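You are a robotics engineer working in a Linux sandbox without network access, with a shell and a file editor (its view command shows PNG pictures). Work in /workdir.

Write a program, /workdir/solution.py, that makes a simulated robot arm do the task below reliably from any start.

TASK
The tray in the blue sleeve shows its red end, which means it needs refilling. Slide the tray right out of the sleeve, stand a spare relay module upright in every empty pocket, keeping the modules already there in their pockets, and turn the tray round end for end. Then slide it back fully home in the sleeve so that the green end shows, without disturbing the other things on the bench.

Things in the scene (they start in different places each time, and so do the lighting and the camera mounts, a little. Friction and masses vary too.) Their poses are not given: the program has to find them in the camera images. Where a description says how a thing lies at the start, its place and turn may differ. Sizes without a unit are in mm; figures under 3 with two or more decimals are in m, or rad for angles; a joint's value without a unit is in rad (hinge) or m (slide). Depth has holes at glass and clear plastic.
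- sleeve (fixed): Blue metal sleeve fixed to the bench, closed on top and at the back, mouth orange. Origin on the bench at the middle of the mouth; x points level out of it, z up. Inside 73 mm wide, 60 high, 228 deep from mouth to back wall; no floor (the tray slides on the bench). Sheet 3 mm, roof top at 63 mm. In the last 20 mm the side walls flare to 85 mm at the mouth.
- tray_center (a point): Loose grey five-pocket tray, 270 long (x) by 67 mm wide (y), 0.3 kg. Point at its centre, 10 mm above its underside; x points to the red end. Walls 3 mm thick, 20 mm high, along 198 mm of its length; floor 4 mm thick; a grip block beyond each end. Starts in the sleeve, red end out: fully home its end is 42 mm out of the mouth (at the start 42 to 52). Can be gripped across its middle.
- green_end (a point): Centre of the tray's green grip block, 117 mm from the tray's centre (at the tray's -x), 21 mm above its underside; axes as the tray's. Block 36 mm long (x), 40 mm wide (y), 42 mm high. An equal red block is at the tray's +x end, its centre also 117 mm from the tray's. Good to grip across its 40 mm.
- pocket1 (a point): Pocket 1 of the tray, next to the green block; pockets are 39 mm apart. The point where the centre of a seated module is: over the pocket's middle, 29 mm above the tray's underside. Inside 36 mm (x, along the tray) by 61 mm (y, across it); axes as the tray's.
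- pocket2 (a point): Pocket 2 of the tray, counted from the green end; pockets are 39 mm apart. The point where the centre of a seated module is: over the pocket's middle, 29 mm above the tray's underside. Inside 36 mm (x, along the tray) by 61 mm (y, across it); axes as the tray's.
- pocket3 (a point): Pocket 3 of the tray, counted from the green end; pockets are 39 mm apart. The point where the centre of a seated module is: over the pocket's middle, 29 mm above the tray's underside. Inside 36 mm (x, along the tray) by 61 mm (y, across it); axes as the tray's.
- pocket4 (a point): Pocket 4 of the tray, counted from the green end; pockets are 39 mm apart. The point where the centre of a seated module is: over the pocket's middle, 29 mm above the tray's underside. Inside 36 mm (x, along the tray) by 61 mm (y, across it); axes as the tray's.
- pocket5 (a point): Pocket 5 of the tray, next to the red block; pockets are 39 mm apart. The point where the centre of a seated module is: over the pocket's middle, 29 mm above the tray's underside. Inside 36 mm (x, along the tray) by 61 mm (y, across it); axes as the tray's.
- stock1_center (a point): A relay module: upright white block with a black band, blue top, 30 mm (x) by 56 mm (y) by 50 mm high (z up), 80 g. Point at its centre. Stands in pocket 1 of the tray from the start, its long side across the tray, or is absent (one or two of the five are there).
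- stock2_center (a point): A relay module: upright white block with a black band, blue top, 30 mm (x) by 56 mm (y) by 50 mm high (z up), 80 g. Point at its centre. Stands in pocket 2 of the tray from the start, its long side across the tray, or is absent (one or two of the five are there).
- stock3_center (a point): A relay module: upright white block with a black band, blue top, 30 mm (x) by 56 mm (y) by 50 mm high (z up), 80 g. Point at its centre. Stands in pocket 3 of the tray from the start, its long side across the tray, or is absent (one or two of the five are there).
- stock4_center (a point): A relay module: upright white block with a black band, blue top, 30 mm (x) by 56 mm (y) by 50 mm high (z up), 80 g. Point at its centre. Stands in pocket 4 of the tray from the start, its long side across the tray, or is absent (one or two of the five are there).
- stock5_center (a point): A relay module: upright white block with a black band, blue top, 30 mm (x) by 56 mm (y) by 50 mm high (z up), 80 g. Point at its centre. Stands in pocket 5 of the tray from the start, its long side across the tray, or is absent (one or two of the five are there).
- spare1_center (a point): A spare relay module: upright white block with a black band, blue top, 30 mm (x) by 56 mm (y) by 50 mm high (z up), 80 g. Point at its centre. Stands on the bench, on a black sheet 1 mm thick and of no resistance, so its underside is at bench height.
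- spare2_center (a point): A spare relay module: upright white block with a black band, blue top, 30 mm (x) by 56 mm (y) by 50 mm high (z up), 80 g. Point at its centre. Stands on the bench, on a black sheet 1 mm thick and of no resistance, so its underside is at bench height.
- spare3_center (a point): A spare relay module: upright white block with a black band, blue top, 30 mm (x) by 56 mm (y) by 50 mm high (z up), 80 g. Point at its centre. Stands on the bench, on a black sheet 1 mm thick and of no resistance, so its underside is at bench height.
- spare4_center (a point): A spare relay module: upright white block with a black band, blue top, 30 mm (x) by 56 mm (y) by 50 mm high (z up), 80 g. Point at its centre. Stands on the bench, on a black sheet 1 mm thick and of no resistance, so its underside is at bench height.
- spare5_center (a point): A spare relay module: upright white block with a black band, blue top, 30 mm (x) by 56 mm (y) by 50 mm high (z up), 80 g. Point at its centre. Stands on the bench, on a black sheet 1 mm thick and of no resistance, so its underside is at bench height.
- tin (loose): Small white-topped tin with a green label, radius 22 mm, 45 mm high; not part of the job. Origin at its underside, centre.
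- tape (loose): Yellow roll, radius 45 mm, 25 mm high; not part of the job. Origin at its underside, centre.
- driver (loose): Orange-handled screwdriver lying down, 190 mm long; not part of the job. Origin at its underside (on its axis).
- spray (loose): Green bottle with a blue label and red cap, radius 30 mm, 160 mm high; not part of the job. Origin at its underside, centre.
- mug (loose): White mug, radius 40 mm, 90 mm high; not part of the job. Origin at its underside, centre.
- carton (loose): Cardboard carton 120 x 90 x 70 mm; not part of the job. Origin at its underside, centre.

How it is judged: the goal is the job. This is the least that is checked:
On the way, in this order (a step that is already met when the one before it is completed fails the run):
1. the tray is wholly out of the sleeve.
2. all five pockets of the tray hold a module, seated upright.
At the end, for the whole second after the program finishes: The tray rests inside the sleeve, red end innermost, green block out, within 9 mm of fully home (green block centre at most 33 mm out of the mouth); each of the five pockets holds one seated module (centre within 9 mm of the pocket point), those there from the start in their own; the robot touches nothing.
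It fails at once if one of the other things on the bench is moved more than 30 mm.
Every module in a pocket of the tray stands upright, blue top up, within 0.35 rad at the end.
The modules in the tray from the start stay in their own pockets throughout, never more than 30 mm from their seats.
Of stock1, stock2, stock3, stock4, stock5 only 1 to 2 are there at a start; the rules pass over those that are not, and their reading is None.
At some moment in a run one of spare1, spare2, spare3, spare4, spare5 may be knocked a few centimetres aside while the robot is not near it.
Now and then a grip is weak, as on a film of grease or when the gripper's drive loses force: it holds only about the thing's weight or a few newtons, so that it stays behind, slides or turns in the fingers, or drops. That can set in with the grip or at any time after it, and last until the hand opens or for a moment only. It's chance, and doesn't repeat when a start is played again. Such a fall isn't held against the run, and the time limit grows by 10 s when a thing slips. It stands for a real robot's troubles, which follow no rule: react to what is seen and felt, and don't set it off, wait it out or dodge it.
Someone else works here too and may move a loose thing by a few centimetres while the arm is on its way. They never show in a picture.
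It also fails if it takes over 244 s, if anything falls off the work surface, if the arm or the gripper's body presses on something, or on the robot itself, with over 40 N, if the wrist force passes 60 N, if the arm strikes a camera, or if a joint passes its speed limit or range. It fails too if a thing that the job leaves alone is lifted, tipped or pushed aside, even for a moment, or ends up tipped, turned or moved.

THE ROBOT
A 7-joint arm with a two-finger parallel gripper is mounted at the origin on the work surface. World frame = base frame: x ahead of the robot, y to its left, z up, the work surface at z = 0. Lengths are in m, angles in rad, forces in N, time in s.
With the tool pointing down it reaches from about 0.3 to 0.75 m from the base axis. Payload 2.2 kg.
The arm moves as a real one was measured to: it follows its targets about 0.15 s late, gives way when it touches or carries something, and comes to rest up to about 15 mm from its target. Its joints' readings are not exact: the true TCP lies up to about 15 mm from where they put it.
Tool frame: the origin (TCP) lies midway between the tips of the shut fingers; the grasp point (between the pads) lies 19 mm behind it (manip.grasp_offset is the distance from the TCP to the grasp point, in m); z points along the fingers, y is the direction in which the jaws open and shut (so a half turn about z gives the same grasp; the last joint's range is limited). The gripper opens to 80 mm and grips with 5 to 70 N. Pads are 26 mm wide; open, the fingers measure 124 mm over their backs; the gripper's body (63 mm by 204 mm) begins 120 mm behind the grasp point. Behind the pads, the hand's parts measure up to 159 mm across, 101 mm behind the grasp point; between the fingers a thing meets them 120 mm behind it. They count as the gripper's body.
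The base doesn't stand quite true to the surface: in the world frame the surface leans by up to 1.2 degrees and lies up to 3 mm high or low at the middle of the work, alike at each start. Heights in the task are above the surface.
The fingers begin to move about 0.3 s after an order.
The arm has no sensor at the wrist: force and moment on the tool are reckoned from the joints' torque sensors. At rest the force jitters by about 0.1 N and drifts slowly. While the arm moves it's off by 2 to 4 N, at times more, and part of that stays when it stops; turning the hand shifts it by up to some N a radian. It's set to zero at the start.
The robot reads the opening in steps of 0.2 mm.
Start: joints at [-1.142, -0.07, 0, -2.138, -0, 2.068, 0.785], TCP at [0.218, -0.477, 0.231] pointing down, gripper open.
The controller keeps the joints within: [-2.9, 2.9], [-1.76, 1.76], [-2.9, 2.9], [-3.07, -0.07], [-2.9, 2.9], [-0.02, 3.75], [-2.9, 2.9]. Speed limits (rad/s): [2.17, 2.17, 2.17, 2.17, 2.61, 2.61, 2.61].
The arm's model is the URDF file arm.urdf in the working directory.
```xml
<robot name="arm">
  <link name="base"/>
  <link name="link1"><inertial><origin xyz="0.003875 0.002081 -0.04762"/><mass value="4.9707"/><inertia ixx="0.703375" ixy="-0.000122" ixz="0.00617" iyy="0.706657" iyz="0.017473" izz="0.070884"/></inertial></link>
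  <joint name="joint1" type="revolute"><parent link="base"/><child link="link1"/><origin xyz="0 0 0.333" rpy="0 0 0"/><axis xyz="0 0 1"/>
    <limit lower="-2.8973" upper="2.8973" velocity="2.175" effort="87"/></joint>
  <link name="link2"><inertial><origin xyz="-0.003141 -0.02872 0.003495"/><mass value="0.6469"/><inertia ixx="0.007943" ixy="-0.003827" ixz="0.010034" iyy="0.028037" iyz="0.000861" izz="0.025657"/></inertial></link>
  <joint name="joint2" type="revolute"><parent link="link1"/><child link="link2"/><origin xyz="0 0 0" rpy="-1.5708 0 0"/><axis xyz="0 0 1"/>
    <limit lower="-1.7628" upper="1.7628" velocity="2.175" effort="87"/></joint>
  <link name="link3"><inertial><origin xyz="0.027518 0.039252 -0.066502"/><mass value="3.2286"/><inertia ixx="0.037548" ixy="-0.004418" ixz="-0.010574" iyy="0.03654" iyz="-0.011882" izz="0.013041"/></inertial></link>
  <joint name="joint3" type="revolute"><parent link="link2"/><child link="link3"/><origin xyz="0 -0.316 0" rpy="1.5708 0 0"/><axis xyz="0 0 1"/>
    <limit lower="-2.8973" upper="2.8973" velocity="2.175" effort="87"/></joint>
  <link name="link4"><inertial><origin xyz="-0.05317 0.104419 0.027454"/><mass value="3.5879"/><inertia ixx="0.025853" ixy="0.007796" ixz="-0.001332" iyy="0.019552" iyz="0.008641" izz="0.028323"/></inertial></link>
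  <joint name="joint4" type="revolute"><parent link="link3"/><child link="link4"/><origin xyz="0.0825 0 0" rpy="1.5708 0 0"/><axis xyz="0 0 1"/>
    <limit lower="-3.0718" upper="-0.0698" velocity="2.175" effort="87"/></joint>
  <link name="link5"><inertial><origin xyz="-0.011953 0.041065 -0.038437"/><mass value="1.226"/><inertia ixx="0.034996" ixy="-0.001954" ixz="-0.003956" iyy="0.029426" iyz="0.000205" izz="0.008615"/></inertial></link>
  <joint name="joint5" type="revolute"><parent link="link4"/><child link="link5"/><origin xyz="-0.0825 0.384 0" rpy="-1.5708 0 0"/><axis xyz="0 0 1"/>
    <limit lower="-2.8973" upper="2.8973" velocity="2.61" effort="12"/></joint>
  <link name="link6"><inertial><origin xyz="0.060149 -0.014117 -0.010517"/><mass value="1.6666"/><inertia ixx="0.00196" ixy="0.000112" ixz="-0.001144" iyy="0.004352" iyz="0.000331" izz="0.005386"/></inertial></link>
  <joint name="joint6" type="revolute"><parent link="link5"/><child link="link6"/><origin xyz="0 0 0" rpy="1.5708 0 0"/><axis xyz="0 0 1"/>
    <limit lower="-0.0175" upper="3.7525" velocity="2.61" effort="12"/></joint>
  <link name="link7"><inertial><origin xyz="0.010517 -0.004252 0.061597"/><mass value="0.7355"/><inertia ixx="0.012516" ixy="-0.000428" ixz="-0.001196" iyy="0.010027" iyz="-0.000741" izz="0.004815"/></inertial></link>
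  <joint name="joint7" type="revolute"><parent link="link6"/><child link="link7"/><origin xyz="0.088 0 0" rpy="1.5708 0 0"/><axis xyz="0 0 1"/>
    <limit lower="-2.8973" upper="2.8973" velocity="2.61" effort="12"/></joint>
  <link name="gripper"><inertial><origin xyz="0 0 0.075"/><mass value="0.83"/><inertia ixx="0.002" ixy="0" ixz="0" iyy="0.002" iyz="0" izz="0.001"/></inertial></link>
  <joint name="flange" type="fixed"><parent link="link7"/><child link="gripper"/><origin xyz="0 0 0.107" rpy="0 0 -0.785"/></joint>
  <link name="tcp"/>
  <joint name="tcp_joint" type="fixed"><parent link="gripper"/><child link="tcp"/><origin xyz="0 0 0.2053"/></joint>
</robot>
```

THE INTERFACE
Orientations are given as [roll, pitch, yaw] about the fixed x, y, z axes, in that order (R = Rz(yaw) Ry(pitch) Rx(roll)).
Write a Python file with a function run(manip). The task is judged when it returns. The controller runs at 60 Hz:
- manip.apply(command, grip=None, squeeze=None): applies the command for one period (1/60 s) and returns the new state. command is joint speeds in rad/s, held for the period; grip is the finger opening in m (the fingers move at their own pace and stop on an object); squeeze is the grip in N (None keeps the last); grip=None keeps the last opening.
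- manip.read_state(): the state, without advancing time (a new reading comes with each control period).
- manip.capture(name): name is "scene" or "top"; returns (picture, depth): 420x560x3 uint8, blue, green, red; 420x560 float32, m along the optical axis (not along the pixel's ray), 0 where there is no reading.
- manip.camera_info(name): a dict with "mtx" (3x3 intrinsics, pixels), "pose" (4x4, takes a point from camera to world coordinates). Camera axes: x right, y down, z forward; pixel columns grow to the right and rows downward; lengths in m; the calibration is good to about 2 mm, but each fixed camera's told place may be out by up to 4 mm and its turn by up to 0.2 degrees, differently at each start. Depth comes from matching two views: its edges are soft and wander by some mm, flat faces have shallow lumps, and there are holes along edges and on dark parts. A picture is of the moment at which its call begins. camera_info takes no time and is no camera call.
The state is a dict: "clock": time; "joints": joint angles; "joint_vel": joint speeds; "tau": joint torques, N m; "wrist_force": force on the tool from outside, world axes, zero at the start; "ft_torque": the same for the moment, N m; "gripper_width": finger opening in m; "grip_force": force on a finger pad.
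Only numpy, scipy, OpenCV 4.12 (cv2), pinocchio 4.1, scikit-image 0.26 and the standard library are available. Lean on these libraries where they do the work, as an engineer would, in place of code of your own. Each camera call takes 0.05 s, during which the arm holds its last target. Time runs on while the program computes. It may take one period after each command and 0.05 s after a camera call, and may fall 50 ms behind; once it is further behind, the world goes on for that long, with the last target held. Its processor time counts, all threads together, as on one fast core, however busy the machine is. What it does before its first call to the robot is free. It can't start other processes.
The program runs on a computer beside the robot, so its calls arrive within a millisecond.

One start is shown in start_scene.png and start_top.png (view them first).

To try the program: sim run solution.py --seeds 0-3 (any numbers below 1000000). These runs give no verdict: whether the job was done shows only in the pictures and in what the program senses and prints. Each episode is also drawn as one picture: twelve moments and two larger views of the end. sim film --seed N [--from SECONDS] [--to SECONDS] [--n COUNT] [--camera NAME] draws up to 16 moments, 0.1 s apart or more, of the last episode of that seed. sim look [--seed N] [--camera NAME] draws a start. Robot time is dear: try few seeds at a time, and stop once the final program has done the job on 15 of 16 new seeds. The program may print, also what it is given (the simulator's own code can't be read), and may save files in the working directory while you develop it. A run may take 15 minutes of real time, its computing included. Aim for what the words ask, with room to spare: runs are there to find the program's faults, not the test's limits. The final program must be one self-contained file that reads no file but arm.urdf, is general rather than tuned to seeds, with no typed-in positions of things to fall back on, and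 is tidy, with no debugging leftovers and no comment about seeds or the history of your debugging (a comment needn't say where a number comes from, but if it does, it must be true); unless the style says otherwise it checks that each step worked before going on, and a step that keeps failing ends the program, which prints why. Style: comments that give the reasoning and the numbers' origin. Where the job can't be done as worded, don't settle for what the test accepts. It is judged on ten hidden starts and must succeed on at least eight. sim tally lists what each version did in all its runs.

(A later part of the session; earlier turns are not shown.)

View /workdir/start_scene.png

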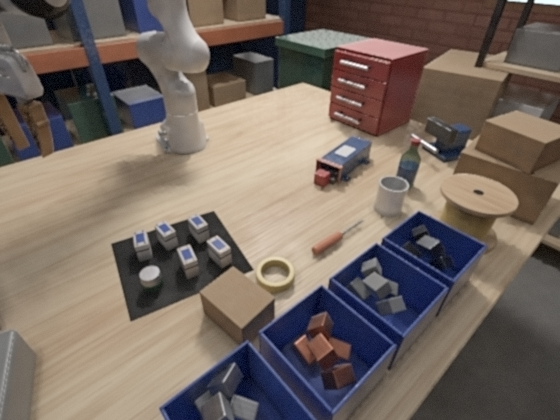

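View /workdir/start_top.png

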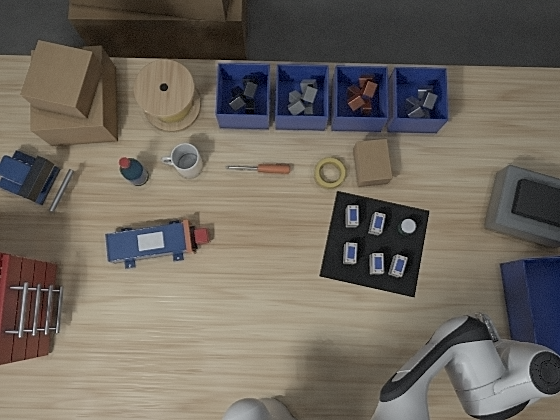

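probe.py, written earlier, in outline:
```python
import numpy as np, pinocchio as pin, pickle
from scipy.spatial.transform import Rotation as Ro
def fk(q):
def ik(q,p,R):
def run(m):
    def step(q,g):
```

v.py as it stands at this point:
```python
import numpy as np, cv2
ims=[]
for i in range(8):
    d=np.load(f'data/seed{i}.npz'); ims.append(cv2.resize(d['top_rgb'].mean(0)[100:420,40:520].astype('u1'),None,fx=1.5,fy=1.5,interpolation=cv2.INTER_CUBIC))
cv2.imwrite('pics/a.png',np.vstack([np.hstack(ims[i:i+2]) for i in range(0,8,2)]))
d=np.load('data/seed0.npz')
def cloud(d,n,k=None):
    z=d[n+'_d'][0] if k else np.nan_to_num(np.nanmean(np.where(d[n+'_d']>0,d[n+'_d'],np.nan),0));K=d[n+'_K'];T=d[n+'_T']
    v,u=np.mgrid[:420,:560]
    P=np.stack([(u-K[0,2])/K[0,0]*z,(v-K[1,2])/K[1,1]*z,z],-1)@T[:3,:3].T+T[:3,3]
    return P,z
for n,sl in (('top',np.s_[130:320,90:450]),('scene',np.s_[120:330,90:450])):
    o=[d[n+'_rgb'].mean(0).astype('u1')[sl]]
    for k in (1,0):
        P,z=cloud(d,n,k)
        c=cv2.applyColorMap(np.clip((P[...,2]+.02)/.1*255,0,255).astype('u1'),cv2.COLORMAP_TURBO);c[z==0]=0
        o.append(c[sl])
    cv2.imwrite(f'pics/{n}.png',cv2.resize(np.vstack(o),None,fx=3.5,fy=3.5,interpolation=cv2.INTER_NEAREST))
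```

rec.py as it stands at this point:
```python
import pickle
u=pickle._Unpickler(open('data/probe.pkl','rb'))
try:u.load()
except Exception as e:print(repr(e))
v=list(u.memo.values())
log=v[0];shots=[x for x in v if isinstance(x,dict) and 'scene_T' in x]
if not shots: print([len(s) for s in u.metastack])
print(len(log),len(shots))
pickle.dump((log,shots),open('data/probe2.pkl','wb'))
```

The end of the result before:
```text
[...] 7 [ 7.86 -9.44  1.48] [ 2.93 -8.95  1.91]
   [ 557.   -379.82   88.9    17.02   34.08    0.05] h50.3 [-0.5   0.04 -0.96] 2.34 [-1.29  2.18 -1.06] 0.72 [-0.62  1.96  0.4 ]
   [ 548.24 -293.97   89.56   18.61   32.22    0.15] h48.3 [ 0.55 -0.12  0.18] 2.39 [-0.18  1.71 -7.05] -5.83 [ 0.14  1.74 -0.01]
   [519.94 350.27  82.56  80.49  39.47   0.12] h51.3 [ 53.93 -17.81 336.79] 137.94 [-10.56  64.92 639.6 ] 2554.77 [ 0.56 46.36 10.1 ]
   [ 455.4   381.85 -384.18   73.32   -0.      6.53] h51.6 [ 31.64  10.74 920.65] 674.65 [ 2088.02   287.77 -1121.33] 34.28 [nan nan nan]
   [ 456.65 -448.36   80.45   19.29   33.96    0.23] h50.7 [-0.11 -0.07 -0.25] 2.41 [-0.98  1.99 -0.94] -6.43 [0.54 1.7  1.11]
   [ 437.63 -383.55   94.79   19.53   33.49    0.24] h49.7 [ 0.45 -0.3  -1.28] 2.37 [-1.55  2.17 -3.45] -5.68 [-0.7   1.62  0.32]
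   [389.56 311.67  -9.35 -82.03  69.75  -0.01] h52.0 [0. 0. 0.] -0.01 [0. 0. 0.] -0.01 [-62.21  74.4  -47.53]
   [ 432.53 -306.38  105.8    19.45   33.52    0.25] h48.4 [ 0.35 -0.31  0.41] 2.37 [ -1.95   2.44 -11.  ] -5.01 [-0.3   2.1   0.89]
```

```bash
cd /workdir; cat > p1_arm.py <<'E'
"""Refill the relay tray: pull it out, fill its pockets, turn it round, slide it home.

Everything is planned in the bench frame: the world frame levelled to the bench
top, as the top camera sees it.  A pose of a thing is (x, y, z, yaw); a pose of
the hand is (x, y, z, yaw, lean), where yaw is the heading across the jaws and
lean tips the wrist towards that heading.  Lengths are in m, angles in rad.

Every step is a loop of look, act, look again, so that a slip or a thing that
has been moved only costs another round.
"""
import cv2
import numpy as np
import pinocchio as pin
from scipy import ndimage
from scipy.interpolate import CubicSpline
from scipy.optimize import least_squares
from scipy.spatial import cKDTree
from scipy.spatial.transform import Rotation
from scipy.special import ndtr

DT = 1 / 60

# Sizes from the task description.
MODULE = np.array([0.030, 0.056, 0.050])
BLOCK = np.array([0.036, 0.040, 0.042])
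BLOCK_X = 0.117                          # tray centre to a grip block's centre
TRAY = np.array([0.270, 0.067, 0.020])   # height: that of the walls
TRAY_FLOOR = 0.004
POCKET_X = 0.039 * np.arange(-2, 3)
SLEEVE = np.array([0.231, 0.079, 0.063])  # outside
BLOCK_HOME = 0.024                       # outer block's centre beyond the mouth, tray home
MODULE_WEIGHT = 0.8                      # N
FULL_TRAY_WEIGHT = 6.9                   # N
MAX_OPENING = 0.080


class Failure(Exception):
    """The job cannot go on; the message says why."""


class Retry(Exception):
    """This attempt went wrong; look again and repeat it."""


# ---------------------------------------------------------------- geometry

def wrap(angle, period=2 * np.pi):
    return (angle + period / 2) % period - period / 2


def rot(yaw, lean=0.0):
    return pin.rpy.rpyToMatrix(0.0, float(lean), float(yaw))


def to_bench(pose, points):
    return np.asarray(points) @ rot(pose[3]).T + pose[:3]


def to_local(pose, points):
    return (np.asarray(points) - pose[:3]) @ rot(pose[3])


def shifted(pose, x=0.0, y=0.0, z=0.0):
    """The pose moved along its own level axes."""
    return np.r_[to_bench(pose, [x, y, z]), pose[3:]]


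def at_height(pose, z):
    return np.r_[pose[:2], z, pose[3:]]


def hand_rotation(pose):
    return rot(pose[3], pose[4]) @ np.diag([1.0, -1.0, -1.0])


def signed_distance(excess):
    """Distance to a box-like solid, from the excess over each pair of its faces."""
    return np.linalg.norm(np.maximum(excess, 0), axis=-1) + np.minimum(excess.max(-1), 0)


def footprint_distance(pose, size, points):
    """Level distance of points from a rectangle centred on the pose."""
    return signed_distance(np.abs(to_local(pose, points)[..., :2]) - np.asarray(size)[:2] / 2)


def finger_distance(points, opening):
    """Signed distance of tool-frame points from the two wedge-shaped fingers."""
    back = -points[:, 2]
    out = np.abs(points[:, 1]) - opening / 2
    # Thickness against distance from the tip, read off the scene camera's depth.
    knots = [0.0, 0.020, 0.040, 0.080, 0.120]
    thickness = np.interp(back, knots, [0.002, 0.013, 0.023, 0.038, 0.0395])
    slope = np.interp(back, knots, [0.55, 0.52, 0.44, 0.2, 0.04])
    across = np.maximum(-out, (out - thickness) / np.hypot(1, slope))
    return signed_distance(np.c_[np.abs(points[:, 0]) - 0.013, across, np.abs(back - 0.06) - 0.06])


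# --------------------------------------------------------------------- arm

class Arm:
    """Cartesian moves of the hand, good to about a millimetre of the joint readings.

    The arm behaves as a spring towards its delayed target, with dry friction in
    the joints.  The target is therefore set ahead of the wanted path by the spring
    stretch that the motion needs.  The figures were fitted to recorded motions.
    """
    DELAY = 4  # control periods
    JOINT_STIFFNESS = np.diag([40.0, 30, 50, 25, 35, 25, 10])
    JOINT_DAMPING = np.diag([5.6, 5.2, 6.3, 6.0, 3.3, 2.1, 1.1])
    FLANGE_STIFFNESS = np.diag([750.0] * 3 + [15.0] * 3)
    FLANGE_DAMPING = np.diag([34.0] * 3 + [2.0] * 3)
    FRICTION = np.array([0.97, 1.61, 0.77, 0.70, 0.92, 0.87, 0.37])
    TORQUE_BIAS = np.array([0.11, 1.02, 0.18, -0.96, -0.06, -0.30, 0.04])
    MAX_TRIM = 0.015  # rad; bounds what the integrator can add to a contact force

    def __init__(self, manip):
        self.manip = manip
        self.model = pin.buildModelFromUrdf("arm.urdf")
        self.data = self.model.createData()
        self.tcp = self.model.getFrameId("tcp")
        self.flange = self.model.getFrameId("gripper")
        self.state = manip.read_state()
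        self.wanted = self.state["joints"].copy()
        self.target = self.wanted.copy()
        self.trim = np.zeros(7)
        self.friction_sign = np.zeros(7)
        self.load = 0.0
        self.opening = MAX_OPENING
        self.squeeze = 20.0
        self.level = np.eye(4)  # world -> bench
        # Kalman estimate of the 7 joint reading errors and the cameras' shift.
        self.error = np.zeros(10)
        self.error_cov = np.diag([0.005 ** 2] * 7 + [0.006 ** 2] * 3)
        self.goal = self.pose()

    def frame(self, joints=None):
        """Position and rotation of the TCP in the bench frame."""
        joints = self.state["joints"] if joints is None else joints
        pin.framesForwardKinematics(self.model, self.data, joints + self.error[:7])
        tcp = self.level @ self.data.oMf[self.tcp].homogeneous
        return tcp[:3, 3] + self.error[7:], tcp[:3, :3]

    def pose(self, joints=None):
        joints = self.state["joints"] if joints is None else joints
        position, rotation = self.frame(joints)
        # Yaw is kept unwrapped, in step with the last joint.
        near = np.pi / 4 + joints[0] - joints[6]
        yaw = near + wrap(np.arctan2(rotation[0, 1], -rotation[1, 1]) - near)
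        return np.r_[position, yaw, -np.arcsin(rotation[2, 0])]

    def jacobian(self, joints, frame):
        return pin.computeFrameJacobian(self.model, self.data, joints, frame, pin.LOCAL_WORLD_ALIGNED)

    def solve(self, pose, joints):
        """Inverse kinematics from a nearby guess; joint 3 is held at zero (elbow up)."""
        for _ in range(30):
            position, rotation = self.frame(joints)
            miss = np.r_[pose[:3] - position, pin.log3(hand_rotation(pose) @ rotation.T), -joints[2]]
            if np.abs(miss).max() < 1e-6:
                room = np.minimum(joints - self.model.lowerPositionLimit,
                                  self.model.upperPositionLimit - joints)
                return joints if room.min() > 0.04 else None
            step = np.linalg.solve(np.vstack([self.jacobian(joints, self.tcp), np.eye(7)[2]]), miss)
            joints = joints + step * min(1.0, 0.3 / np.abs(step).max())
        return None

    def reaches(self, pose):
        bearing = np.arctan2(pose[1], pose[0])
        guess = np.array([bearing, 0.1, 0, -2.3, 0, 2.3, np.pi / 4 + bearing - pose[3]])
        return self.solve(pose, guess) is not None

    def correct(self, offset, sigma):
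        """Take in a measurement: the TCP really is `offset` from where frame() puts it."""
        self.error_cov[7:, 7:] += 0.001 ** 2 * np.eye(3)  # the latest place counts most
        effect = np.c_[self.jacobian(self.state["joints"], self.tcp)[:3], np.eye(3)]
        spread = effect @ self.error_cov @ effect.T + np.diag(np.square(sigma))
        gain = self.error_cov @ effect.T @ np.linalg.inv(spread)
        self.error = self.error + gain @ offset
        self.error_cov = self.error_cov - gain @ effect @ self.error_cov
        self.goal = self.pose(self.wanted)

    def tick(self, due, ahead, speed, acceleration):
        """One control period: the joints should be at `due` now and at `ahead` after the delay."""
        miss = due - self.state["joints"]
        self.trim = np.clip(self.trim + 2.5 * DT * miss, -self.MAX_TRIM, self.MAX_TRIM)
        # Friction is overcome in the direction of travel; a joint stuck off its place is eased over.
        stuck = np.abs(self.state["joint_vel"]) < 0.006
        ease = stuck * np.sign(miss) * np.clip((np.abs(miss) - 0.0006) / 0.002, 0, 1)
        self.friction_sign = np.clip(
            self.friction_sign + np.clip(speed * DT / 0.0005, -0.4, 0.4) + 5 * DT * ease, -1, 1)
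        jac = self.jacobian(ahead, self.flange)
        torque = (pin.rnea(self.model, self.data, ahead, speed, acceleration).copy()
                  - pin.computeGeneralizedGravity(self.model, self.data, ahead)
                  + (self.JOINT_DAMPING + jac.T @ self.FLANGE_DAMPING @ jac) @ speed
                  + 0.9 * self.FRICTION * self.friction_sign - self.TORQUE_BIAS
                  + self.jacobian(ahead, self.tcp)[2] * self.load)
        stretch = np.linalg.solve(self.JOINT_STIFFNESS + jac.T @ self.FLANGE_STIFFNESS @ jac, torque)
        target = np.clip(ahead + stretch + self.trim,
                         self.model.lowerPositionLimit + 0.01, self.model.upperPositionLimit - 0.01)
        command = np.clip((target - self.target) / DT, -1.9, 1.9)
        self.target = self.target + command * DT
        self.wanted = due
        self.state = self.manip.apply(command, grip=self.opening, squeeze=self.squeeze)

    def hold(self, seconds):
        for _ in range(round(seconds / DT)):
            self.tick(self.wanted, self.wanted, np.zeros(7), np.zeros(7))

    def settle(self):
        """Wait, for a second at most, until the hand is at rest on its goal."""
        for _ in range(20):
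            self.hold(0.05)
            miss = self.pose() - self.goal
            if (np.linalg.norm(miss[:3]) < 0.0008 and np.abs(miss[3:]).max() < 0.005
                    and np.abs(self.state["joint_vel"]).max() < 0.01):
                return

    def plan(self, poses, speed):
        """Joint path through the poses: minimum-jerk legs that overlap to round the corners."""
        legs = np.diff([self.goal, *poses], axis=0)
        lengths = np.linalg.norm(legs[:, :3], axis=1)
        turns = np.abs(legs[:, 3:]).max(axis=1)
        # Mean speed, mean turn rate 0.9 rad/s, and a peak acceleration of about 1 m/s^2.
        spans = np.max([np.hypot(lengths / speed, turns / 0.9), np.sqrt(6 * lengths + 0.1)], axis=0)
        starts = np.r_[0, np.cumsum(spans[:-1] - 0.35 * np.minimum(spans[:-1], spans[1:]))]
        times = np.linspace(0, starts[-1] + spans[-1], 8 + int(12 * spans.sum()))
        phase = np.clip((times[:, None] - starts) / spans, 0, 1)
        progress = phase ** 3 * (10 - 15 * phase + 6 * phase ** 2)
        knots = [self.wanted]
        for pose in self.goal + progress @ legs:
            knots.append(self.solve(pose, knots[-1]))
            if knots[-1] is None:
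                raise Retry(f"the hand cannot reach {np.round(pose, 2)}")
        knots = knots[1:] + (1 - progress[:, :1]) * (knots[0] - knots[1])
        spline = CubicSpline(times, knots, bc_type="clamped")
        slowdown = max(1.0, (np.abs(spline(times, 1)) / self.model.velocityLimit).max() / 0.65)
        return spline(np.linspace(0, times[-1], int(times[-1] * slowdown / DT) + 1))

    def move(self, *poses, speed=0.35, stop=None, max_force=25.0):
        """Move through the poses.  Returns False if `stop()` or the force limit ended it early."""
        path = np.pad(self.plan(poses, speed), ((self.DELAY, self.DELAY), (0, 0)), mode="edge")
        speeds = np.gradient(path, DT, axis=0)
        accelerations = np.gradient(speeds, DT, axis=0)
        force, trim = self.state["wrist_force"], self.trim
        for i in range(self.DELAY, len(path)):
            self.tick(path[i - self.DELAY], path[i], speeds[i], accelerations[i])
            if np.linalg.norm(self.state["wrist_force"] - force) > max_force or (stop and stop()):
                self.wanted, self.trim = self.state["joints"].copy(), trim
                self.goal = self.pose()
                self.hold(0.2)
                return False
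        self.wanted, self.goal = path[-1], np.array(poses[-1])
        return True

    def lower(self, pose, speed=0.04):
        """Go down to the pose.  Returns False if the hand is held up on the way.

        Falling 3 mm behind takes about 3 N, which the force reading could not tell from its error.
        """
        def held_up():
            return self.frame()[0][2] - self.frame(self.wanted)[0][2] > 0.003
        return self.move(pose, speed=speed, stop=held_up, max_force=12.0)

    def grip(self, opening, squeeze=20.0):
        """Work the fingers, wait until they have stopped and return their opening."""
        self.opening, self.squeeze = opening, squeeze
        self.hold(0.45)  # they start about 0.3 s after the order
        for _ in range(15):
            before = self.width
            self.hold(0.1)
            if abs(self.width - before) < 0.0005:
                break
        return self.width

    @property
    def width(self):
        return self.state["gripper_width"]

E
cat p1_arm.py > t1.py; cat >> t1.py <<'E'
def run(m):
    np.set_printoptions(linewidth=200,suppress=True,precision=1)
    a=Arm(m);log=[];t0=a.tick
    def tick(*x):
        t0(*x);log.append(np.r_[a.pose()-a.pose(a.wanted),a.state['wrist_force']/1e3])
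    a.tick=tick;h=np.pi/2;home=a.goal
    for p,s in (([.45,-.3,.2,h,.42],.35),([.45,-.3,.12,h,.42],.08),([.45,-.3,.2,h,.42],.35),([.45,.05,.15,h,.42],.25),([.453,.048,.15,h+.02,.42],.25),([.452,.05,.15,h,.42],.25),([.452,.05,.09,h,.42],.04),([.36,.0,.12,h,0],.3),([.36,0,.12,-h,0],.3),([.4,.1,.12,-h,0],.06)):
        log.clear();r=a.move(np.array(p),speed=s);n=len(log);a.settle();L=np.array(log)*1e3
        for _ in range(5):m.capture('top')
        a.hold(DT)
        print(r,n,len(L)-n,'max',abs(L[:n]).max(0),'end',L[n-1,:5],'settled',L[-1,:5],log[-1][:5]*1e3)
E
sim run t1.py --seeds 1
```

```text
seed 1: ran (26.75 s)
  peaks (forces smoothed over 0.04 s; joint_speed as a share of its limit): {'wrist_N': 2.08, 'joint_speed': 0.66}
  printed:
    True 192 39 max [ 2.8  2.7  1.  24.8  5.2  5.6 11.9  3.4] end [ 0.4  0.8 -0.   7.6  0.9] settled [ 0.   0.3  0.5 -0.8  1.4] [ 0.4  0.1 -0.3 -1.6  0.8]
    True 65 60 max [ 1.1  0.6  3.4  3.4  2.5  5.6 11.8  3.5] end [ 0.2  0.3 -3.4  0.1 -0.8] settled [-0.5 -0.7  1.5 -0.4  1.1] [-0.4 -0.5  1.3 -0.1  0.9]
    True 50 60 max [ 1.9  1.4  5.2  1.1  2.6  4.9 11.8  4.9] end [-1.6  1.3  5.2  0.6 -1.6] settled [ 0.6 -0.6 -1.1 -0.1  0.6] [ 0.6 -0.6 -1.1 -0.1  0.6]
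    True 94 60 max [ 3.6  5.2  2.3  4.2  3.8  5.6 11.8  4.7] end [ 0.2  4.4 -2.2 -3.   2.8] settled [-1.1 -0.3  0.6  1.3 -2.2] [-0.9 -0.2  0.7  1.5 -2.5]
    True 25 18 max [ 1.   0.8  0.8  2.2  2.5  4.4 10.9  3.8] end [-0.1 -0.8 -0.3  2.2 -1.9] settled [-0.1 -0.2 -0.8  3.8 -1.7] [ 1.1  0.3 -0.1  3.9 -2.3]
    True 25 3 max [ 1.2  0.5  0.3  4.6  2.2  5.  11.   1.8] end [ 0.6 -0.2  0.3  1.2  1.6] settled [ 0.5 -0.   0.3  0.8  1.7] [ 0.2  0.1  0.2 -0.1  1.6]
    True 95 39 max [ 0.8  0.3  1.4  1.9  2.1  5.7 11.6  3.7] end [ 0.2  0.  -1.2 -0.1  0.2] settled [ 0.6  0.1  0.5 -0.3 -0.6] [ 0.2 -0.1  0.4 -0.4 -0.3]
    True 57 60 max [ 3.1  2.3  3.1  7.4 15.4  4.5 13.   5.2] end [ -3.1  -2.    1.9  -4.2 -14.7] settled [1.6 1.2 1.  0.9 1. ] [ 1.1  0.7  0.9 -1.1  0.1]
    True 214 39 max [ 1.1  0.7  0.9 11.1  1.5  4.1 10.7  2.3] end [-0.1 -0.2  0.  -5.9 -1.1] settled [-0.1 -0.1  0.   2.  -0.7] [-0.1 -0.1  0.   2.5 -0.4]
    True 112 60 max [0.8 2.1 0.5 3.5 0.4 4.1 2.8 1.6] end [ 0.7  1.2 -0.5 -0.8  0.2] settled [-0.5 -0.7  0.8 -1.2  1. ] [-0.5 -0.7  0.8 -1.2  1. ]
seed 1 drawn, picture: /workdir/pics/film_12_1.png
1 run
```

```bash
cd /workdir; cat > fake.py <<'E'
import numpy as np,pinocchio as pin
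from probe import M,D
class Fake:
    def __init__(s,fs=1,delay=4.63):
        s.q=np.array([-1.142,-0.07,0,-2.138,0,2.068,0.785]);s.v=s.q*0;s.f=s.q*0;s.h=[s.q.copy()]*12;s.fs=fs;s.dl=delay
    def read_state(s):return dict(joints=s.q.copy(),joint_vel=s.v+np.random.randn(7)*.0015,wrist_force=np.zeros(3),gripper_width=.08)
    def capture(s,n):
        for _ in range(3):s.apply(np.zeros(7))
    def apply(s,c,**k):
        s.h=s.h[1:]+[s.h[-1]+c/60];h=1/120;H=np.array(s.h)
        J=pin.computeFrameJacobian(M,D,s.q,M.getFrameId('gripper'),pin.LOCAL_WORLD_ALIGNED);A=J[:3].T@J[:3];B=J[3:].T@J[3:]
        K=750*A+15*B+np.diag([40,30,50,25,35,25,10]);Dm=33.9*A+1.97*B+np.diag([5.63,5.16,6.35,6.05,3.27,2.15,1.14]);Mm=pin.crba(M,D,s.q)+.0214*np.eye(7);W=np.linalg.inv(Mm+h*Dm)
        F=np.array([.974,1.614,.772,.696,.925,.873,.37])*s.fs;b=np.array([.111,1.023,.178,-.959,-.057,-.296,.04])-(pin.rnea(M,D,s.q,s.v,0*s.v).copy()-pin.computeGeneralizedGravity(M,D,s.q))
        for u in (-.5,0):
            x=11+u-s.dl;i=int(x);qd=H[i]+(x-i)*(H[i+1]-H[i]);f=s.f
            v=W@(Mm@s.v+h*(K@(qd-s.q)+f+b))
            for _ in range(4):
                for j in range(7):
                    g=min(max(f[j]-v[j]/W[j,j]/h,-F[j]),F[j]);v=v+W[j]*h*(g-f[j]);f[j]=g
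            s.v=v;s.q=s.q+h*v
        return s.read_state()
E
python3 -c "
import fake,t1;t1.run(fake.Fake())"
```

```text
True 192 39 max [ 2.3  2.6  0.7 26.3  7.4  0.   0.   0. ] end [ 0.7  0.7 -0.1  7.9  1. ] settled [ 0.1  0.2  0.4 -1.   1.5] [-0.1  0.3  0.4 -1.9  1. ]
True 65 60 max [1.2 0.6 2.6 3.5 2.1 0.  0.  0. ] end [ 0.1  0.2 -2.3 -0.3 -0.6] settled [-0.3 -0.5  1.3  0.1  1.3] [-0.4 -0.5  1.3 -0.2  1.2]
True 50 60 max [1.2 0.8 3.9 1.2 1.3 0.  0.  0. ] end [-0.7  0.8  3.9  1.1 -1. ] settled [ 0.5 -0.5 -1.5 -0.8 -0.7] [ 0.6 -0.6 -1.2 -0.8 -0.4]
True 94 60 max [3.5 5.4 1.6 3.6 3.7 0.  0.  0. ] end [-0.5  4.5 -1.2 -2.   2.6] settled [-0.9 -0.1  0.5  1.7 -1.8] [-0.7 -0.   0.5  2.2 -1.8]
True 25 51 max [0.7 1.  0.7 2.2 1.8 0.  0.  0. ] end [ 0.2 -1.  -0.2  0.9 -1.8] settled [ 0.5  0.6  0.2  1.6 -0.7] [ 0.2  0.4  0.1  0.6 -0.1]
True 25 3 max [0.5 0.6 0.2 2.1 1.9 0.  0.  0. ] end [ 0.3 -0.5  0.2  0.1  1.9] settled [ 0.3 -0.4  0.2  0.   1.8] [ 0.2 -0.1  0.1 -0.4  1.2]
True 95 48 max [0.8 0.5 1.2 1.8 2.  0.  0.  0. ] end [ 0.   0.1 -0.8  0.  -0.3] settled [ 0.1  0.1 -0.7  0.  -0.4] [ 0.7  0.3  0.5 -0.  -1.2]
True 57 60 max [ 2.3  2.5  0.9  6.1 11.1  0.   0.   0. ] end [ -2.3  -2.3  -0.   -5.  -10.5] settled [ 0.8  0.7 -1.2  1.1  1.3] [ 0.8  0.5 -1.2  0.   0.6]
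True 214 39 max [ 1.   0.5  1.4 14.1  1.8  0.   0.   0. ] end [ 0.3  0.  -0.  -6.8 -0.2] settled [ 0.3  0.1 -0.   2.5 -0.3] [ 0.3  0.1 -0.   2.9 -0.3]
True 112 51 max [0.5 1.9 0.2 3.4 0.4 0.  0.  0. ] end [ 0.4  1.1 -0.1 -0.4 -0.2] settled [ 0.1 -0.5 -0.4 -1.3 -0.4] [ 0.1 -0.6 -0.1 -0.9 -0.2]
```

```bash
cd /workdir; cat > tune.py <<'E'
import numpy as np,fake,itertools
from multiprocessing import Pool
src=open('p1_arm.py').read()
def ev(c):
    lead,ki,er,ff,acc,eps=c
    s=src.replace('DELAY = 4','DELAY = 5').replace('2.5 * DT * miss',f'{ki} * DT * miss').replace('5 * DT * ease',f'{er} * DT * ease').replace('0.9 * self.FR',f'{ff} * self.FR').replace('6 * lengths',f'{acc} * lengths').replace('ahead + stretch',f'ahead + {lead}*DT*speed + stretch').replace('DT / 0.0005',f'DT / {eps}')
    g={};exec(s,g);out=[]
    for fs in (.9,1.05):
      np.random.seed(0);m=fake.Fake(fs);a=g['Arm'](m);log=[];t0=a.tick
      def tick(*x):t0(*x);log.append(np.linalg.norm(a.frame()[0]-a.frame(a.wanted)[0])*1e3)
      a.tick=tick;h=np.pi/2
      for p,s in (([.45,-.3,.2,h,.42],.35),([.45,-.3,.12,h,.42],.08),([.45,-.3,.2,h,.42],.35),([.45,.05,.15,h,.42],.25),([.453,.048,.15,h+.02,.42],.25),([.452,.05,.15,h,.42],.25),([.452,.05,.09,h,.42],.04),([.36,.0,.12,h,0],.3),([.36,0,.12,-h,0],.3),([.4,.1,.12,-h,0],.06)):
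        log.clear();a.move(np.array(p),speed=s);n=len(log);a.settle();k=len(log)
        for _ in range(5):m.capture(0)
        a.hold(1/60);out.append([max(log),log[n-1],k-n,log[-1]])
    return np.mean(out,0).round(2)
base=[-.3,1.5,5,.9,8,.0002];C=[base]
for i,vs in enumerate(([-.6,0,.3],[0.5,1,2.5],[0,2.5,10],[.8,1],[6,12],[.00005,.0005])):
    for v in vs:c=list(base);c[i]=v;C.append(c)
for c,r in zip(C,Pool(4).map(ev,C)):print(c,r)
E
OMP_NUM_THREADS=1 python3 tune.py
```

```text
[-0.3, 1.5, 5, 0.9, 8, 0.0002] [ 1.78  0.78 19.65  0.47]
[-0.6, 1.5, 5, 0.9, 8, 0.0002] [ 1.58  1.15 31.8   0.44]
[0, 1.5, 5, 0.9, 8, 0.0002] [2.32 0.54 6.45 0.39]
[0.3, 1.5, 5, 0.9, 8, 0.0002] [2.8  0.5  5.25 0.36]
[-0.3, 0.5, 5, 0.9, 8, 0.0002] [ 1.66  0.73 25.2   0.57]
[-0.3, 1, 5, 0.9, 8, 0.0002] [ 1.7   0.76 20.55  0.49]
[-0.3, 2.5, 5, 0.9, 8, 0.0002] [ 2.15  0.91 30.15  0.68]
[-0.3, 1.5, 0, 0.9, 8, 0.0002] [ 2.52  1.18 44.25  0.95]
[-0.3, 1.5, 2.5, 0.9, 8, 0.0002] [ 1.95  0.81 23.85  0.54]
[-0.3, 1.5, 10, 0.9, 8, 0.0002] [ 1.76  0.76 15.75  0.41]
[-0.3, 1.5, 5, 0.8, 8, 0.0002] [ 2.04  0.95 18.9   0.48]
[-0.3, 1.5, 5, 1, 8, 0.0002] [ 2.1   0.82 28.35  0.74]
[-0.3, 1.5, 5, 0.9, 6, 0.0002] [ 1.86  0.83 22.05  0.49]
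[-0.3, 1.5, 5, 0.9, 12, 0.0002] [ 1.7   0.73 16.8   0.51]
[-0.3, 1.5, 5, 0.9, 8, 5e-05] [ 1.75  0.77 20.1   0.49]
[-0.3, 1.5, 5, 0.9, 8, 0.0005] [ 1.81  0.77 20.1   0.49]
```

```bash
cd /workdir; sed -i 's/DELAY = 4/DELAY = 5/; s/2.5 \* DT \* miss/1.2 * DT * miss/; s/5 \* DT \* ease/8 * DT * ease/; s/6 \* lengths/8 * lengths/; s/DT \/ 0.0005/DT \/ 0.0002/; s/about 1 m\/s^2/about 0.7 m\/s^2/' p1_arm.py
cat > p2_vis.py <<'E'

# ------------------------------------------------------------------ vision

# Measured in the pictures: the blue label on a module's top, the sleeve's orange band.
LABEL = np.array([0.019, 0.034])
BAND = np.array([0.016, 0.091])


def rectangle(size, x=0.0, z=0.0):
    """A level face, corners anticlockwise from above."""
    corners = np.array([[-1, -1], [1, -1], [1, 1], [-1, 1]]) * np.asarray(size)[:2] / 2
    return np.c_[corners + [x, 0], np.full(4, z)]


def box_faces(size, x=0.0):
    """Top and sides of a box standing on z = 0, corners anticlockwise from outside."""
    low, high = rectangle(size, x), rectangle(size, x, size[2])
    return [high] + [np.array([low[i - 1], low[i], high[i], high[i - 1]]) for i in range(4)]


def outline(points):
    """Pose (x along the short side) and size of the smallest level rectangle round the points."""
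    (x, y), size, angle = cv2.minAreaRect(np.float32(points[:, :2]))
    yaw = np.radians(angle) + (np.pi / 2 if size[0] > size[1] else 0)
    return np.array([x, y, np.median(points[:, 2]), yaw]), np.sort(size)


class Camera:
    def __init__(self, manip, name):
        info = manip.camera_info(name)
        self.manip, self.name = manip, name
        self.matrix = np.array(info["mtx"])
        self.pose = np.array(info["pose"])
        rows, columns = np.mgrid[:420, :560]
        self.pixels = np.dstack([columns, rows])
        self.rays = np.float32(np.dstack([columns, rows, np.ones_like(rows)]) @ np.linalg.inv(self.matrix).T)

    def look(self, frames=3):
        """Take a few frames and average them against noise and flickering holes."""
        colour, depth, count = 0, 0, 0
        for _ in range(frames):
            picture, distances = self.manip.capture(self.name)
            colour, depth = colour + np.float32(picture), depth + distances
            count = count + np.float32(distances > 0)
        self.depth = depth / np.where(count > 0, count, np.float32(np.nan))
        blue, green, red = cv2.split(colour / frames)
        self.luma = 0.114 * blue + 0.587 * green + 0.299 * red
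        self.blueness = blue - red
        # About zero on grey and on the wood, lit or shaded; green is negative.
        self.redness = red - green - 0.6 * (green - blue)
        self.relocate(np.eye(4))

    def relocate(self, change):
        self.pose = change @ self.pose
        self.points = cv2.transform(self.rays * self.depth[..., None], self.pose[:3])

    def project(self, points):
        seen = (points - self.pose[:3, 3]) @ self.pose[:3, :3] @ self.matrix.T
        return seen[..., :2] / seen[..., 2:]

    def slide_to(self, points, height):
        """Move points along their lines of sight to a known height, which beats the depth."""
        rays = points - self.pose[:3, 3]
        return self.pose[:3, 3] + rays * (height - self.pose[2, 3]) / rays[..., 2:]

    def window(self, points):
        """Index of the pixels inside the points' convex hull."""
        mask = np.zeros(self.depth.shape, np.uint8)
        hull = cv2.convexHull(np.int32(np.round(self.project(points) * 16)))
        return np.nonzero(cv2.fillConvexPoly(mask, hull, 1, shift=4).view(bool))

    def sees(self, face):
        """Whether nothing stands in front of the level face."""
        heights = self.points[self.window(face)][:, 2]
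        return len(heights) > 0 and np.mean(heights < face[0, 2] + 0.012) > 0.9

    def level(self):
        """Turn and shift the camera so that the bench is z = 0; returns the change."""
        points = self.points[::3, ::3].reshape(-1, 3).astype(float)
        radius = np.hypot(points[:, 0], points[:, 1])
        points = points[(radius < 0.8) & (points[:, 0] > 0.2) & (np.abs(points[:, 2]) < 0.03)]
        terms = np.c_[points[:, :2], np.ones(len(points))]
        plane = np.zeros(3)
        for tolerance in (0.03, 0.01, 0.005, 0.004):
            flat = np.abs(terms @ plane - points[:, 2]) < tolerance
            plane = np.linalg.lstsq(terms[flat], points[flat, 2], rcond=None)[0]
        change = pin.SE3(pin.exp3(np.array([plane[1], -plane[0], 0])), np.array([0, 0, plane[2]]))
        self.relocate(change.inverse().homogeneous)
        return change.inverse().homogeneous

    def patches(self, mask, min_pixels):
        """Outlines of the connected parts of a mask within reach, each taken to be level."""
        mask = mask & (np.hypot(self.points[..., 0], self.points[..., 1]) < 0.85)
        parts, _ = ndimage.label(mask)
        for number, box in enumerate(ndimage.find_objects(parts), 1):
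            points = self.points[box][parts[box] == number]
            if len(points) >= min_pixels:
                yield outline(self.slide_to(points, np.median(points[:, 2])))

    def fit(self, image, blur, pose, faces, window, turn=True):
        """Refine x, y (and yaw) to a fraction of a pixel by matching evenly shaded faces to the image.

        Returns the pose and the first face's contrast with its surroundings.
        """
        def faces_camera(face):
            a, b, c = to_bench(pose, face[:3])
            return np.cross(b - a, c - b) @ (self.pose[:3, 3] - a) > 0

        def moved(step):
            return pose + np.r_[0.001 * step[:2], 0, 0.03 * step[2] * turn]

        def explain(step):
            corners = self.project(to_bench(moved(step), faces))
            edges = np.roll(corners, -1, axis=1) - corners
            normals = edges[..., ::-1] * [1, -1] / np.linalg.norm(edges, axis=2, keepdims=True)
            inside = ndtr((normals @ pixels.T - (normals * corners).sum(2, keepdims=True)) / blur)
            cover = np.maximum(inside[:, :2] + inside[:, 2:] - 1, 0).prod(axis=1)
            terms = np.c_[cover.T, np.ones(len(pixels))]
            shades = np.linalg.solve(terms.T @ terms + 0.05 * np.eye(terms.shape[1]), terms.T @ values)
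            return np.r_[terms @ shades - values, step], shades[0]

        faces = np.array([face for face in faces if faces_camera(face)])
        for _ in range(2):
            index = self.window(to_bench(pose, window))
            pixels, values = self.pixels[index], image[index]
            best = least_squares(lambda step: explain(step)[0], np.zeros(3), method="lm", ftol=1e-3).x
            pose, contrast = moved(best), explain(best)[1]
        return pose, contrast

    @property
    def blurs(self):
        """Edge blur in pixels of brightness and of colour, as measured in the pictures."""
        return (0.4, 2.3) if self.name == "top" else (0.7, 1.0)

    def labels(self, near=None, within=np.inf):
        """Poses of the modules' blue labels; z comes from the depth."""
        found = []
        for pose, size in self.patches((self.blueness > 0.3 * self.luma + 3) & (self.points[..., 2] > 0.035), 12):
            if not (0.008 < size[0] < 0.030 and 0.018 < size[1] < 0.045):
                continue
            if near is not None and np.linalg.norm(pose[:3] - near[:3]) > within:
                continue
            # The window stays on the white rim, so the background does not matter.
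            pose, contrast = self.fit(self.luma, self.blurs[0], pose,
                                      [rectangle(LABEL)], rectangle(LABEL + [0.004, 0.008]))
            if contrast < -15:
                found.append(pose)
        return found

    def block(self, sign, near, within, yaw=None):
        """Pose of the red (sign 1) or green (-1) grip block nearest to `near`, or None."""
        mask = (sign * self.redness > 0.35 * self.luma + 3) & (np.abs(self.points[..., 2] - BLOCK[2]) < 0.008)
        found = [pose for pose, size in self.patches(mask, 25) if 0.022 < size[0] and size[1] < 0.065]
        pose = min(found, key=lambda p: np.linalg.norm(p[:2] - near[:2]), default=None)
        if pose is None or np.linalg.norm(pose[:2] - near[:2]) > within:
            return None
        if yaw is None:
            return pose
        return self.fit(self.redness, self.blurs[1], np.r_[pose[:2], 0, yaw], box_faces(BLOCK),
                        np.vstack(box_faces(BLOCK + [0.016, 0.016, 0])), turn=False)[0]

    def sleeve(self):
        """Pose of the middle of the sleeve's mouth, x pointing out."""
        roof = (self.blueness > 0.25 * self.luma) & (np.abs(self.points[..., 2] - SLEEVE[2]) < 0.01)
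        for pose, size in self.patches(roof, 500):
            if abs(size[0] - SLEEVE[1]) > 0.02 or abs(size[1] + BAND[0] - SLEEVE[0]) > 0.025:
                continue
            ends = [shifted(np.r_[pose[:2], 0, pose[3] + side], size[1] / 2 + BAND[0])
                    for side in (np.pi / 2, -np.pi / 2)]
            band = rectangle(BAND, -BAND[0] / 2, SLEEVE[2])
            pose = max(ends, key=lambda end: self.redness[self.window(to_bench(end, band))].mean()
                       - self.blueness[self.window(to_bench(end, band))].mean())
            return pose
        raise Failure("the sleeve is not to be seen")

    def finger_offset(self, position, rotation, opening):
        """Where the fingers are seen, relative to where they are believed to be (None if unseen)."""
        corners = np.vstack(box_faces([0.08, 0.22, -0.16]))
        index = self.window(corners @ rotation.T + position)
        # Depth is smeared across silhouettes, so pixels next to a jump are left out.
        depth = np.nan_to_num(self.depth)
        smooth = cv2.morphologyEx(depth, cv2.MORPH_GRADIENT, np.ones((3, 3), np.uint8))[index] < 0.02
        points = (self.points[index][smooth] - position) @ rotation
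        offset = np.zeros(3)
        for reach in (0.025, 0.008, 0.004):
            near = points[np.abs(finger_distance(points - offset, opening)) < reach]
            if len(near) < 80:
                return None
            offset = least_squares(lambda x: finger_distance(near - x, opening), offset,
                                   loss="soft_l1", f_scale=reach / 5, x_scale=0.01, ftol=1e-4).x
        return rotation @ offset

E
cat p1_arm.py p2_vis.py > lib.py; cat > tv.py <<'E'
from lib import *
import time,pickle
from probe import fk
np.set_printoptions(linewidth=200,suppress=True,precision=1)
class R:
    def __init__(s,d):s.d=dict(d);s.i=0
    def camera_info(s,n):return dict(mtx=s.d[n+'_K'],pose=s.d[n+'_T'])
    def capture(s,n):s.i+=1;return s.d[n+'_rgb'][s.i%3],s.d[n+'_d'][s.i%3]
U=np.array([1e3,1e3,1e3,57.3]);ims=[]
for i in range(8):
    m=R(np.load(f'data/seed{i}.npz'));t,s=Camera(m,'top'),Camera(m,'scene');t0=time.time()
    for c in(t,s):c.look();c.level()
    t1=time.time();a=t.labels();t2=time.time();b=s.labels();sl=t.sleeve()
    w=t.fit(t.luma,.4,sl,[rectangle([.072,.046],-.113,.063)],rectangle([.088,.06],-.113,.063))[0]
    f=t.fit(t.blueness,2.3,sl,box_faces(SLEEVE,-SLEEVE[0]/2)+[rectangle(BAND,-.008,.063),rectangle([.072,.046],-.113,.063)],rectangle([.25,.105],-.1155,.063))[0]
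    r=t.block(1,sl,.1,w[3]);r2=s.block(1,sl,.1,w[3])
    print(i,len(a),len(b),round(t1-t0,3),round(t2-t1,3),w*U,(sl-w)*U,(f-w)*U,'red',to_local(w,r[:3])*1e3,(r2-r)*U if r2 is not None else None)
    for p in a:
        q=min(b,key=lambda q:np.linalg.norm((q-p)[:3]));print('    ',p*U,(q[:3]-t.slide_to(p[:3],.05))*1e3,round(wrap(q[3]-p[3],np.pi)*57.3,1))
    g=np.mgrid[-80:80:.5,-250:70:.5];uv=np.float32(t.project(to_bench(w,np.dstack([g[1],g[0],g[0]*0+63])/1e3)))
    ims.append(cv2.remap(np.float32(m.d['top_rgb'].mean(0)),uv[...,0],uv[...,1],cv2.INTER_LINEAR))
im=cv2.resize(np.mean(ims,0),None,fx=2.5,fy=2.5)
for x in range(0,1600,50):cv2.line(im,(x,0),(x,15 if x!=1250 else 130),(0,0,0))
cv2.imwrite('pics/a.png',im)
for d in pickle.load(open('data/probe2.pkl','rb'))[1]:
    s=Camera(R(d),'scene');s.look();T=fk(d['q']);t0=time.time()
    print([(s.finger_offset(T.translation+e,T.rotation,.08)+e)*1e3 for e in np.array([[0,0,0],[.012,.01,.008],[-.012,.012,-.008],[.008,-.015,.01],[-.015,-.015,-.01]])],time.time()-t0)
E
OMP_NUM_THREADS=1 python3 tv.py
```

View /workdir/pics/a.png

```text
0 5 5 0.016 0.032 [449.9 198.    0.  257.2] [ 0.9  3.2  0.  -0.6] [0.5 1.  0.  0. ] red [28.8  0.8  0. ] None
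     [ 533.1 -349.9   49.4   89.7] [ 4.1 -1.6 -0. ] 1.0
     [ 516.2 -404.    50.1   74.2] [ 4.5 -1.3  0.3] 0.7
     [ 419.9 -320.9   50.8   95.2] [ 3.8 -1.8 -0.2] 0.1
     [ 408.9 -393.6   49.    84.9] [ 5.6 -1.7  1.1] -1.4
     [ 395.2 -471.6   50.4   71.5] [ 6.4 -1.3  1.3] -1.0
1 5 6 0.014 0.023 [449.6 185.5   0.  -78.1] [-1.1  3.6  0.  -0.1] [-0.2  1.6  0.  -0.1] red [24.2 -1.6  0. ] [2.9 0.2 0.  0. ]
     [ 478.8 -269.4   48.9   82.2] [ 4.7 -5.6  0.5] -0.1
     [ 461.3 -341.3   50.    65.5] [ 5.2 -5.2  0.5] 0.8
     [ 374.  -246.3   50.5   75.5] [ 5.6 -5.5  0.6] -1.1
     [ 342.9 -301.3   49.8   79. ] [ 4.4 -4.9  0. ] 1.2
     [ 330.  -369.8   52.    77. ] [ 5.7 -5.   1.1] -0.1
2 5 5 0.01 0.023 [454.3 143.5   0.  259.2] [-0.3  4.6  0.  -0.3] [0.4 0.3 0.  0.1] red [29.  -0.2  0. ] [-4.9  4.2  0.   0. ]
     [ 549.1 -320.1   50.1   85.1] [-5.3  1.1  1.5] -1.1
     [ 545.7 -263.8   50.5   95.5] [-5.5  1.   1.3] -0.1
     [ 439.6 -250.8   50.8  100.5] [-6.5  1.3  0.3] 0.1
     [ 438.6 -317.5   47.2   99.9] [-5.   0.9  1.7] -0.4
     [ 437.2 -397.    50.6   89.4] [-5.9  1.4  0.9] 0.0
3 6 5 0.011 0.034 [502.6  70.3   0.  -88.3] [ 0.2  5.5  0.  -0. ] [1.  1.1 0.  0.5] red [23.5 -1.2  0. ] [1.1 5.3 0.  0. ]
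     [842.3  47.3  44.7 177. ] [-135.4  223.6   22.2] -86.9
     [ 494.9 -195.8   48.3   88.6] [2.  1.9 0.5] -0.6
     [ 494.6 -274.4   49.4  101.9] [2.1 1.8 0.9] -0.1
     [ 395.6 -207.4   49.9   96.9] [ 0.2  2.5 -0.2] -1.0
     [ 396.8 -354.4   48.   102.2] [1.7 2.  0.6] -0.3
     [ 386.3 -269.3   50.2   94.8] [ 9.4 64.4 -0.2] 1.1
4 5 0 0.013 0.028 [438.4  96.    0.  259. ] [ 0.1  4.1  0.  -0.1] [ 0.8  2.1  0.  -0.1] red [26.9 -1.2  0. ] [0. 0. 0. 0.]
Traceback (most recent call last):
  File "/workdir/tv.py", line 19, in <module>
    q=min(b,key=lambda q:np.linalg.norm((q-p)[:3]));print('    ',p*U,(q[:3]-t.slide_to(p[:3],.05))*1e3,round(wrap(q[3]-p[3],np.pi)*57.3,1))
ValueError: min() iterable argument is empty
```

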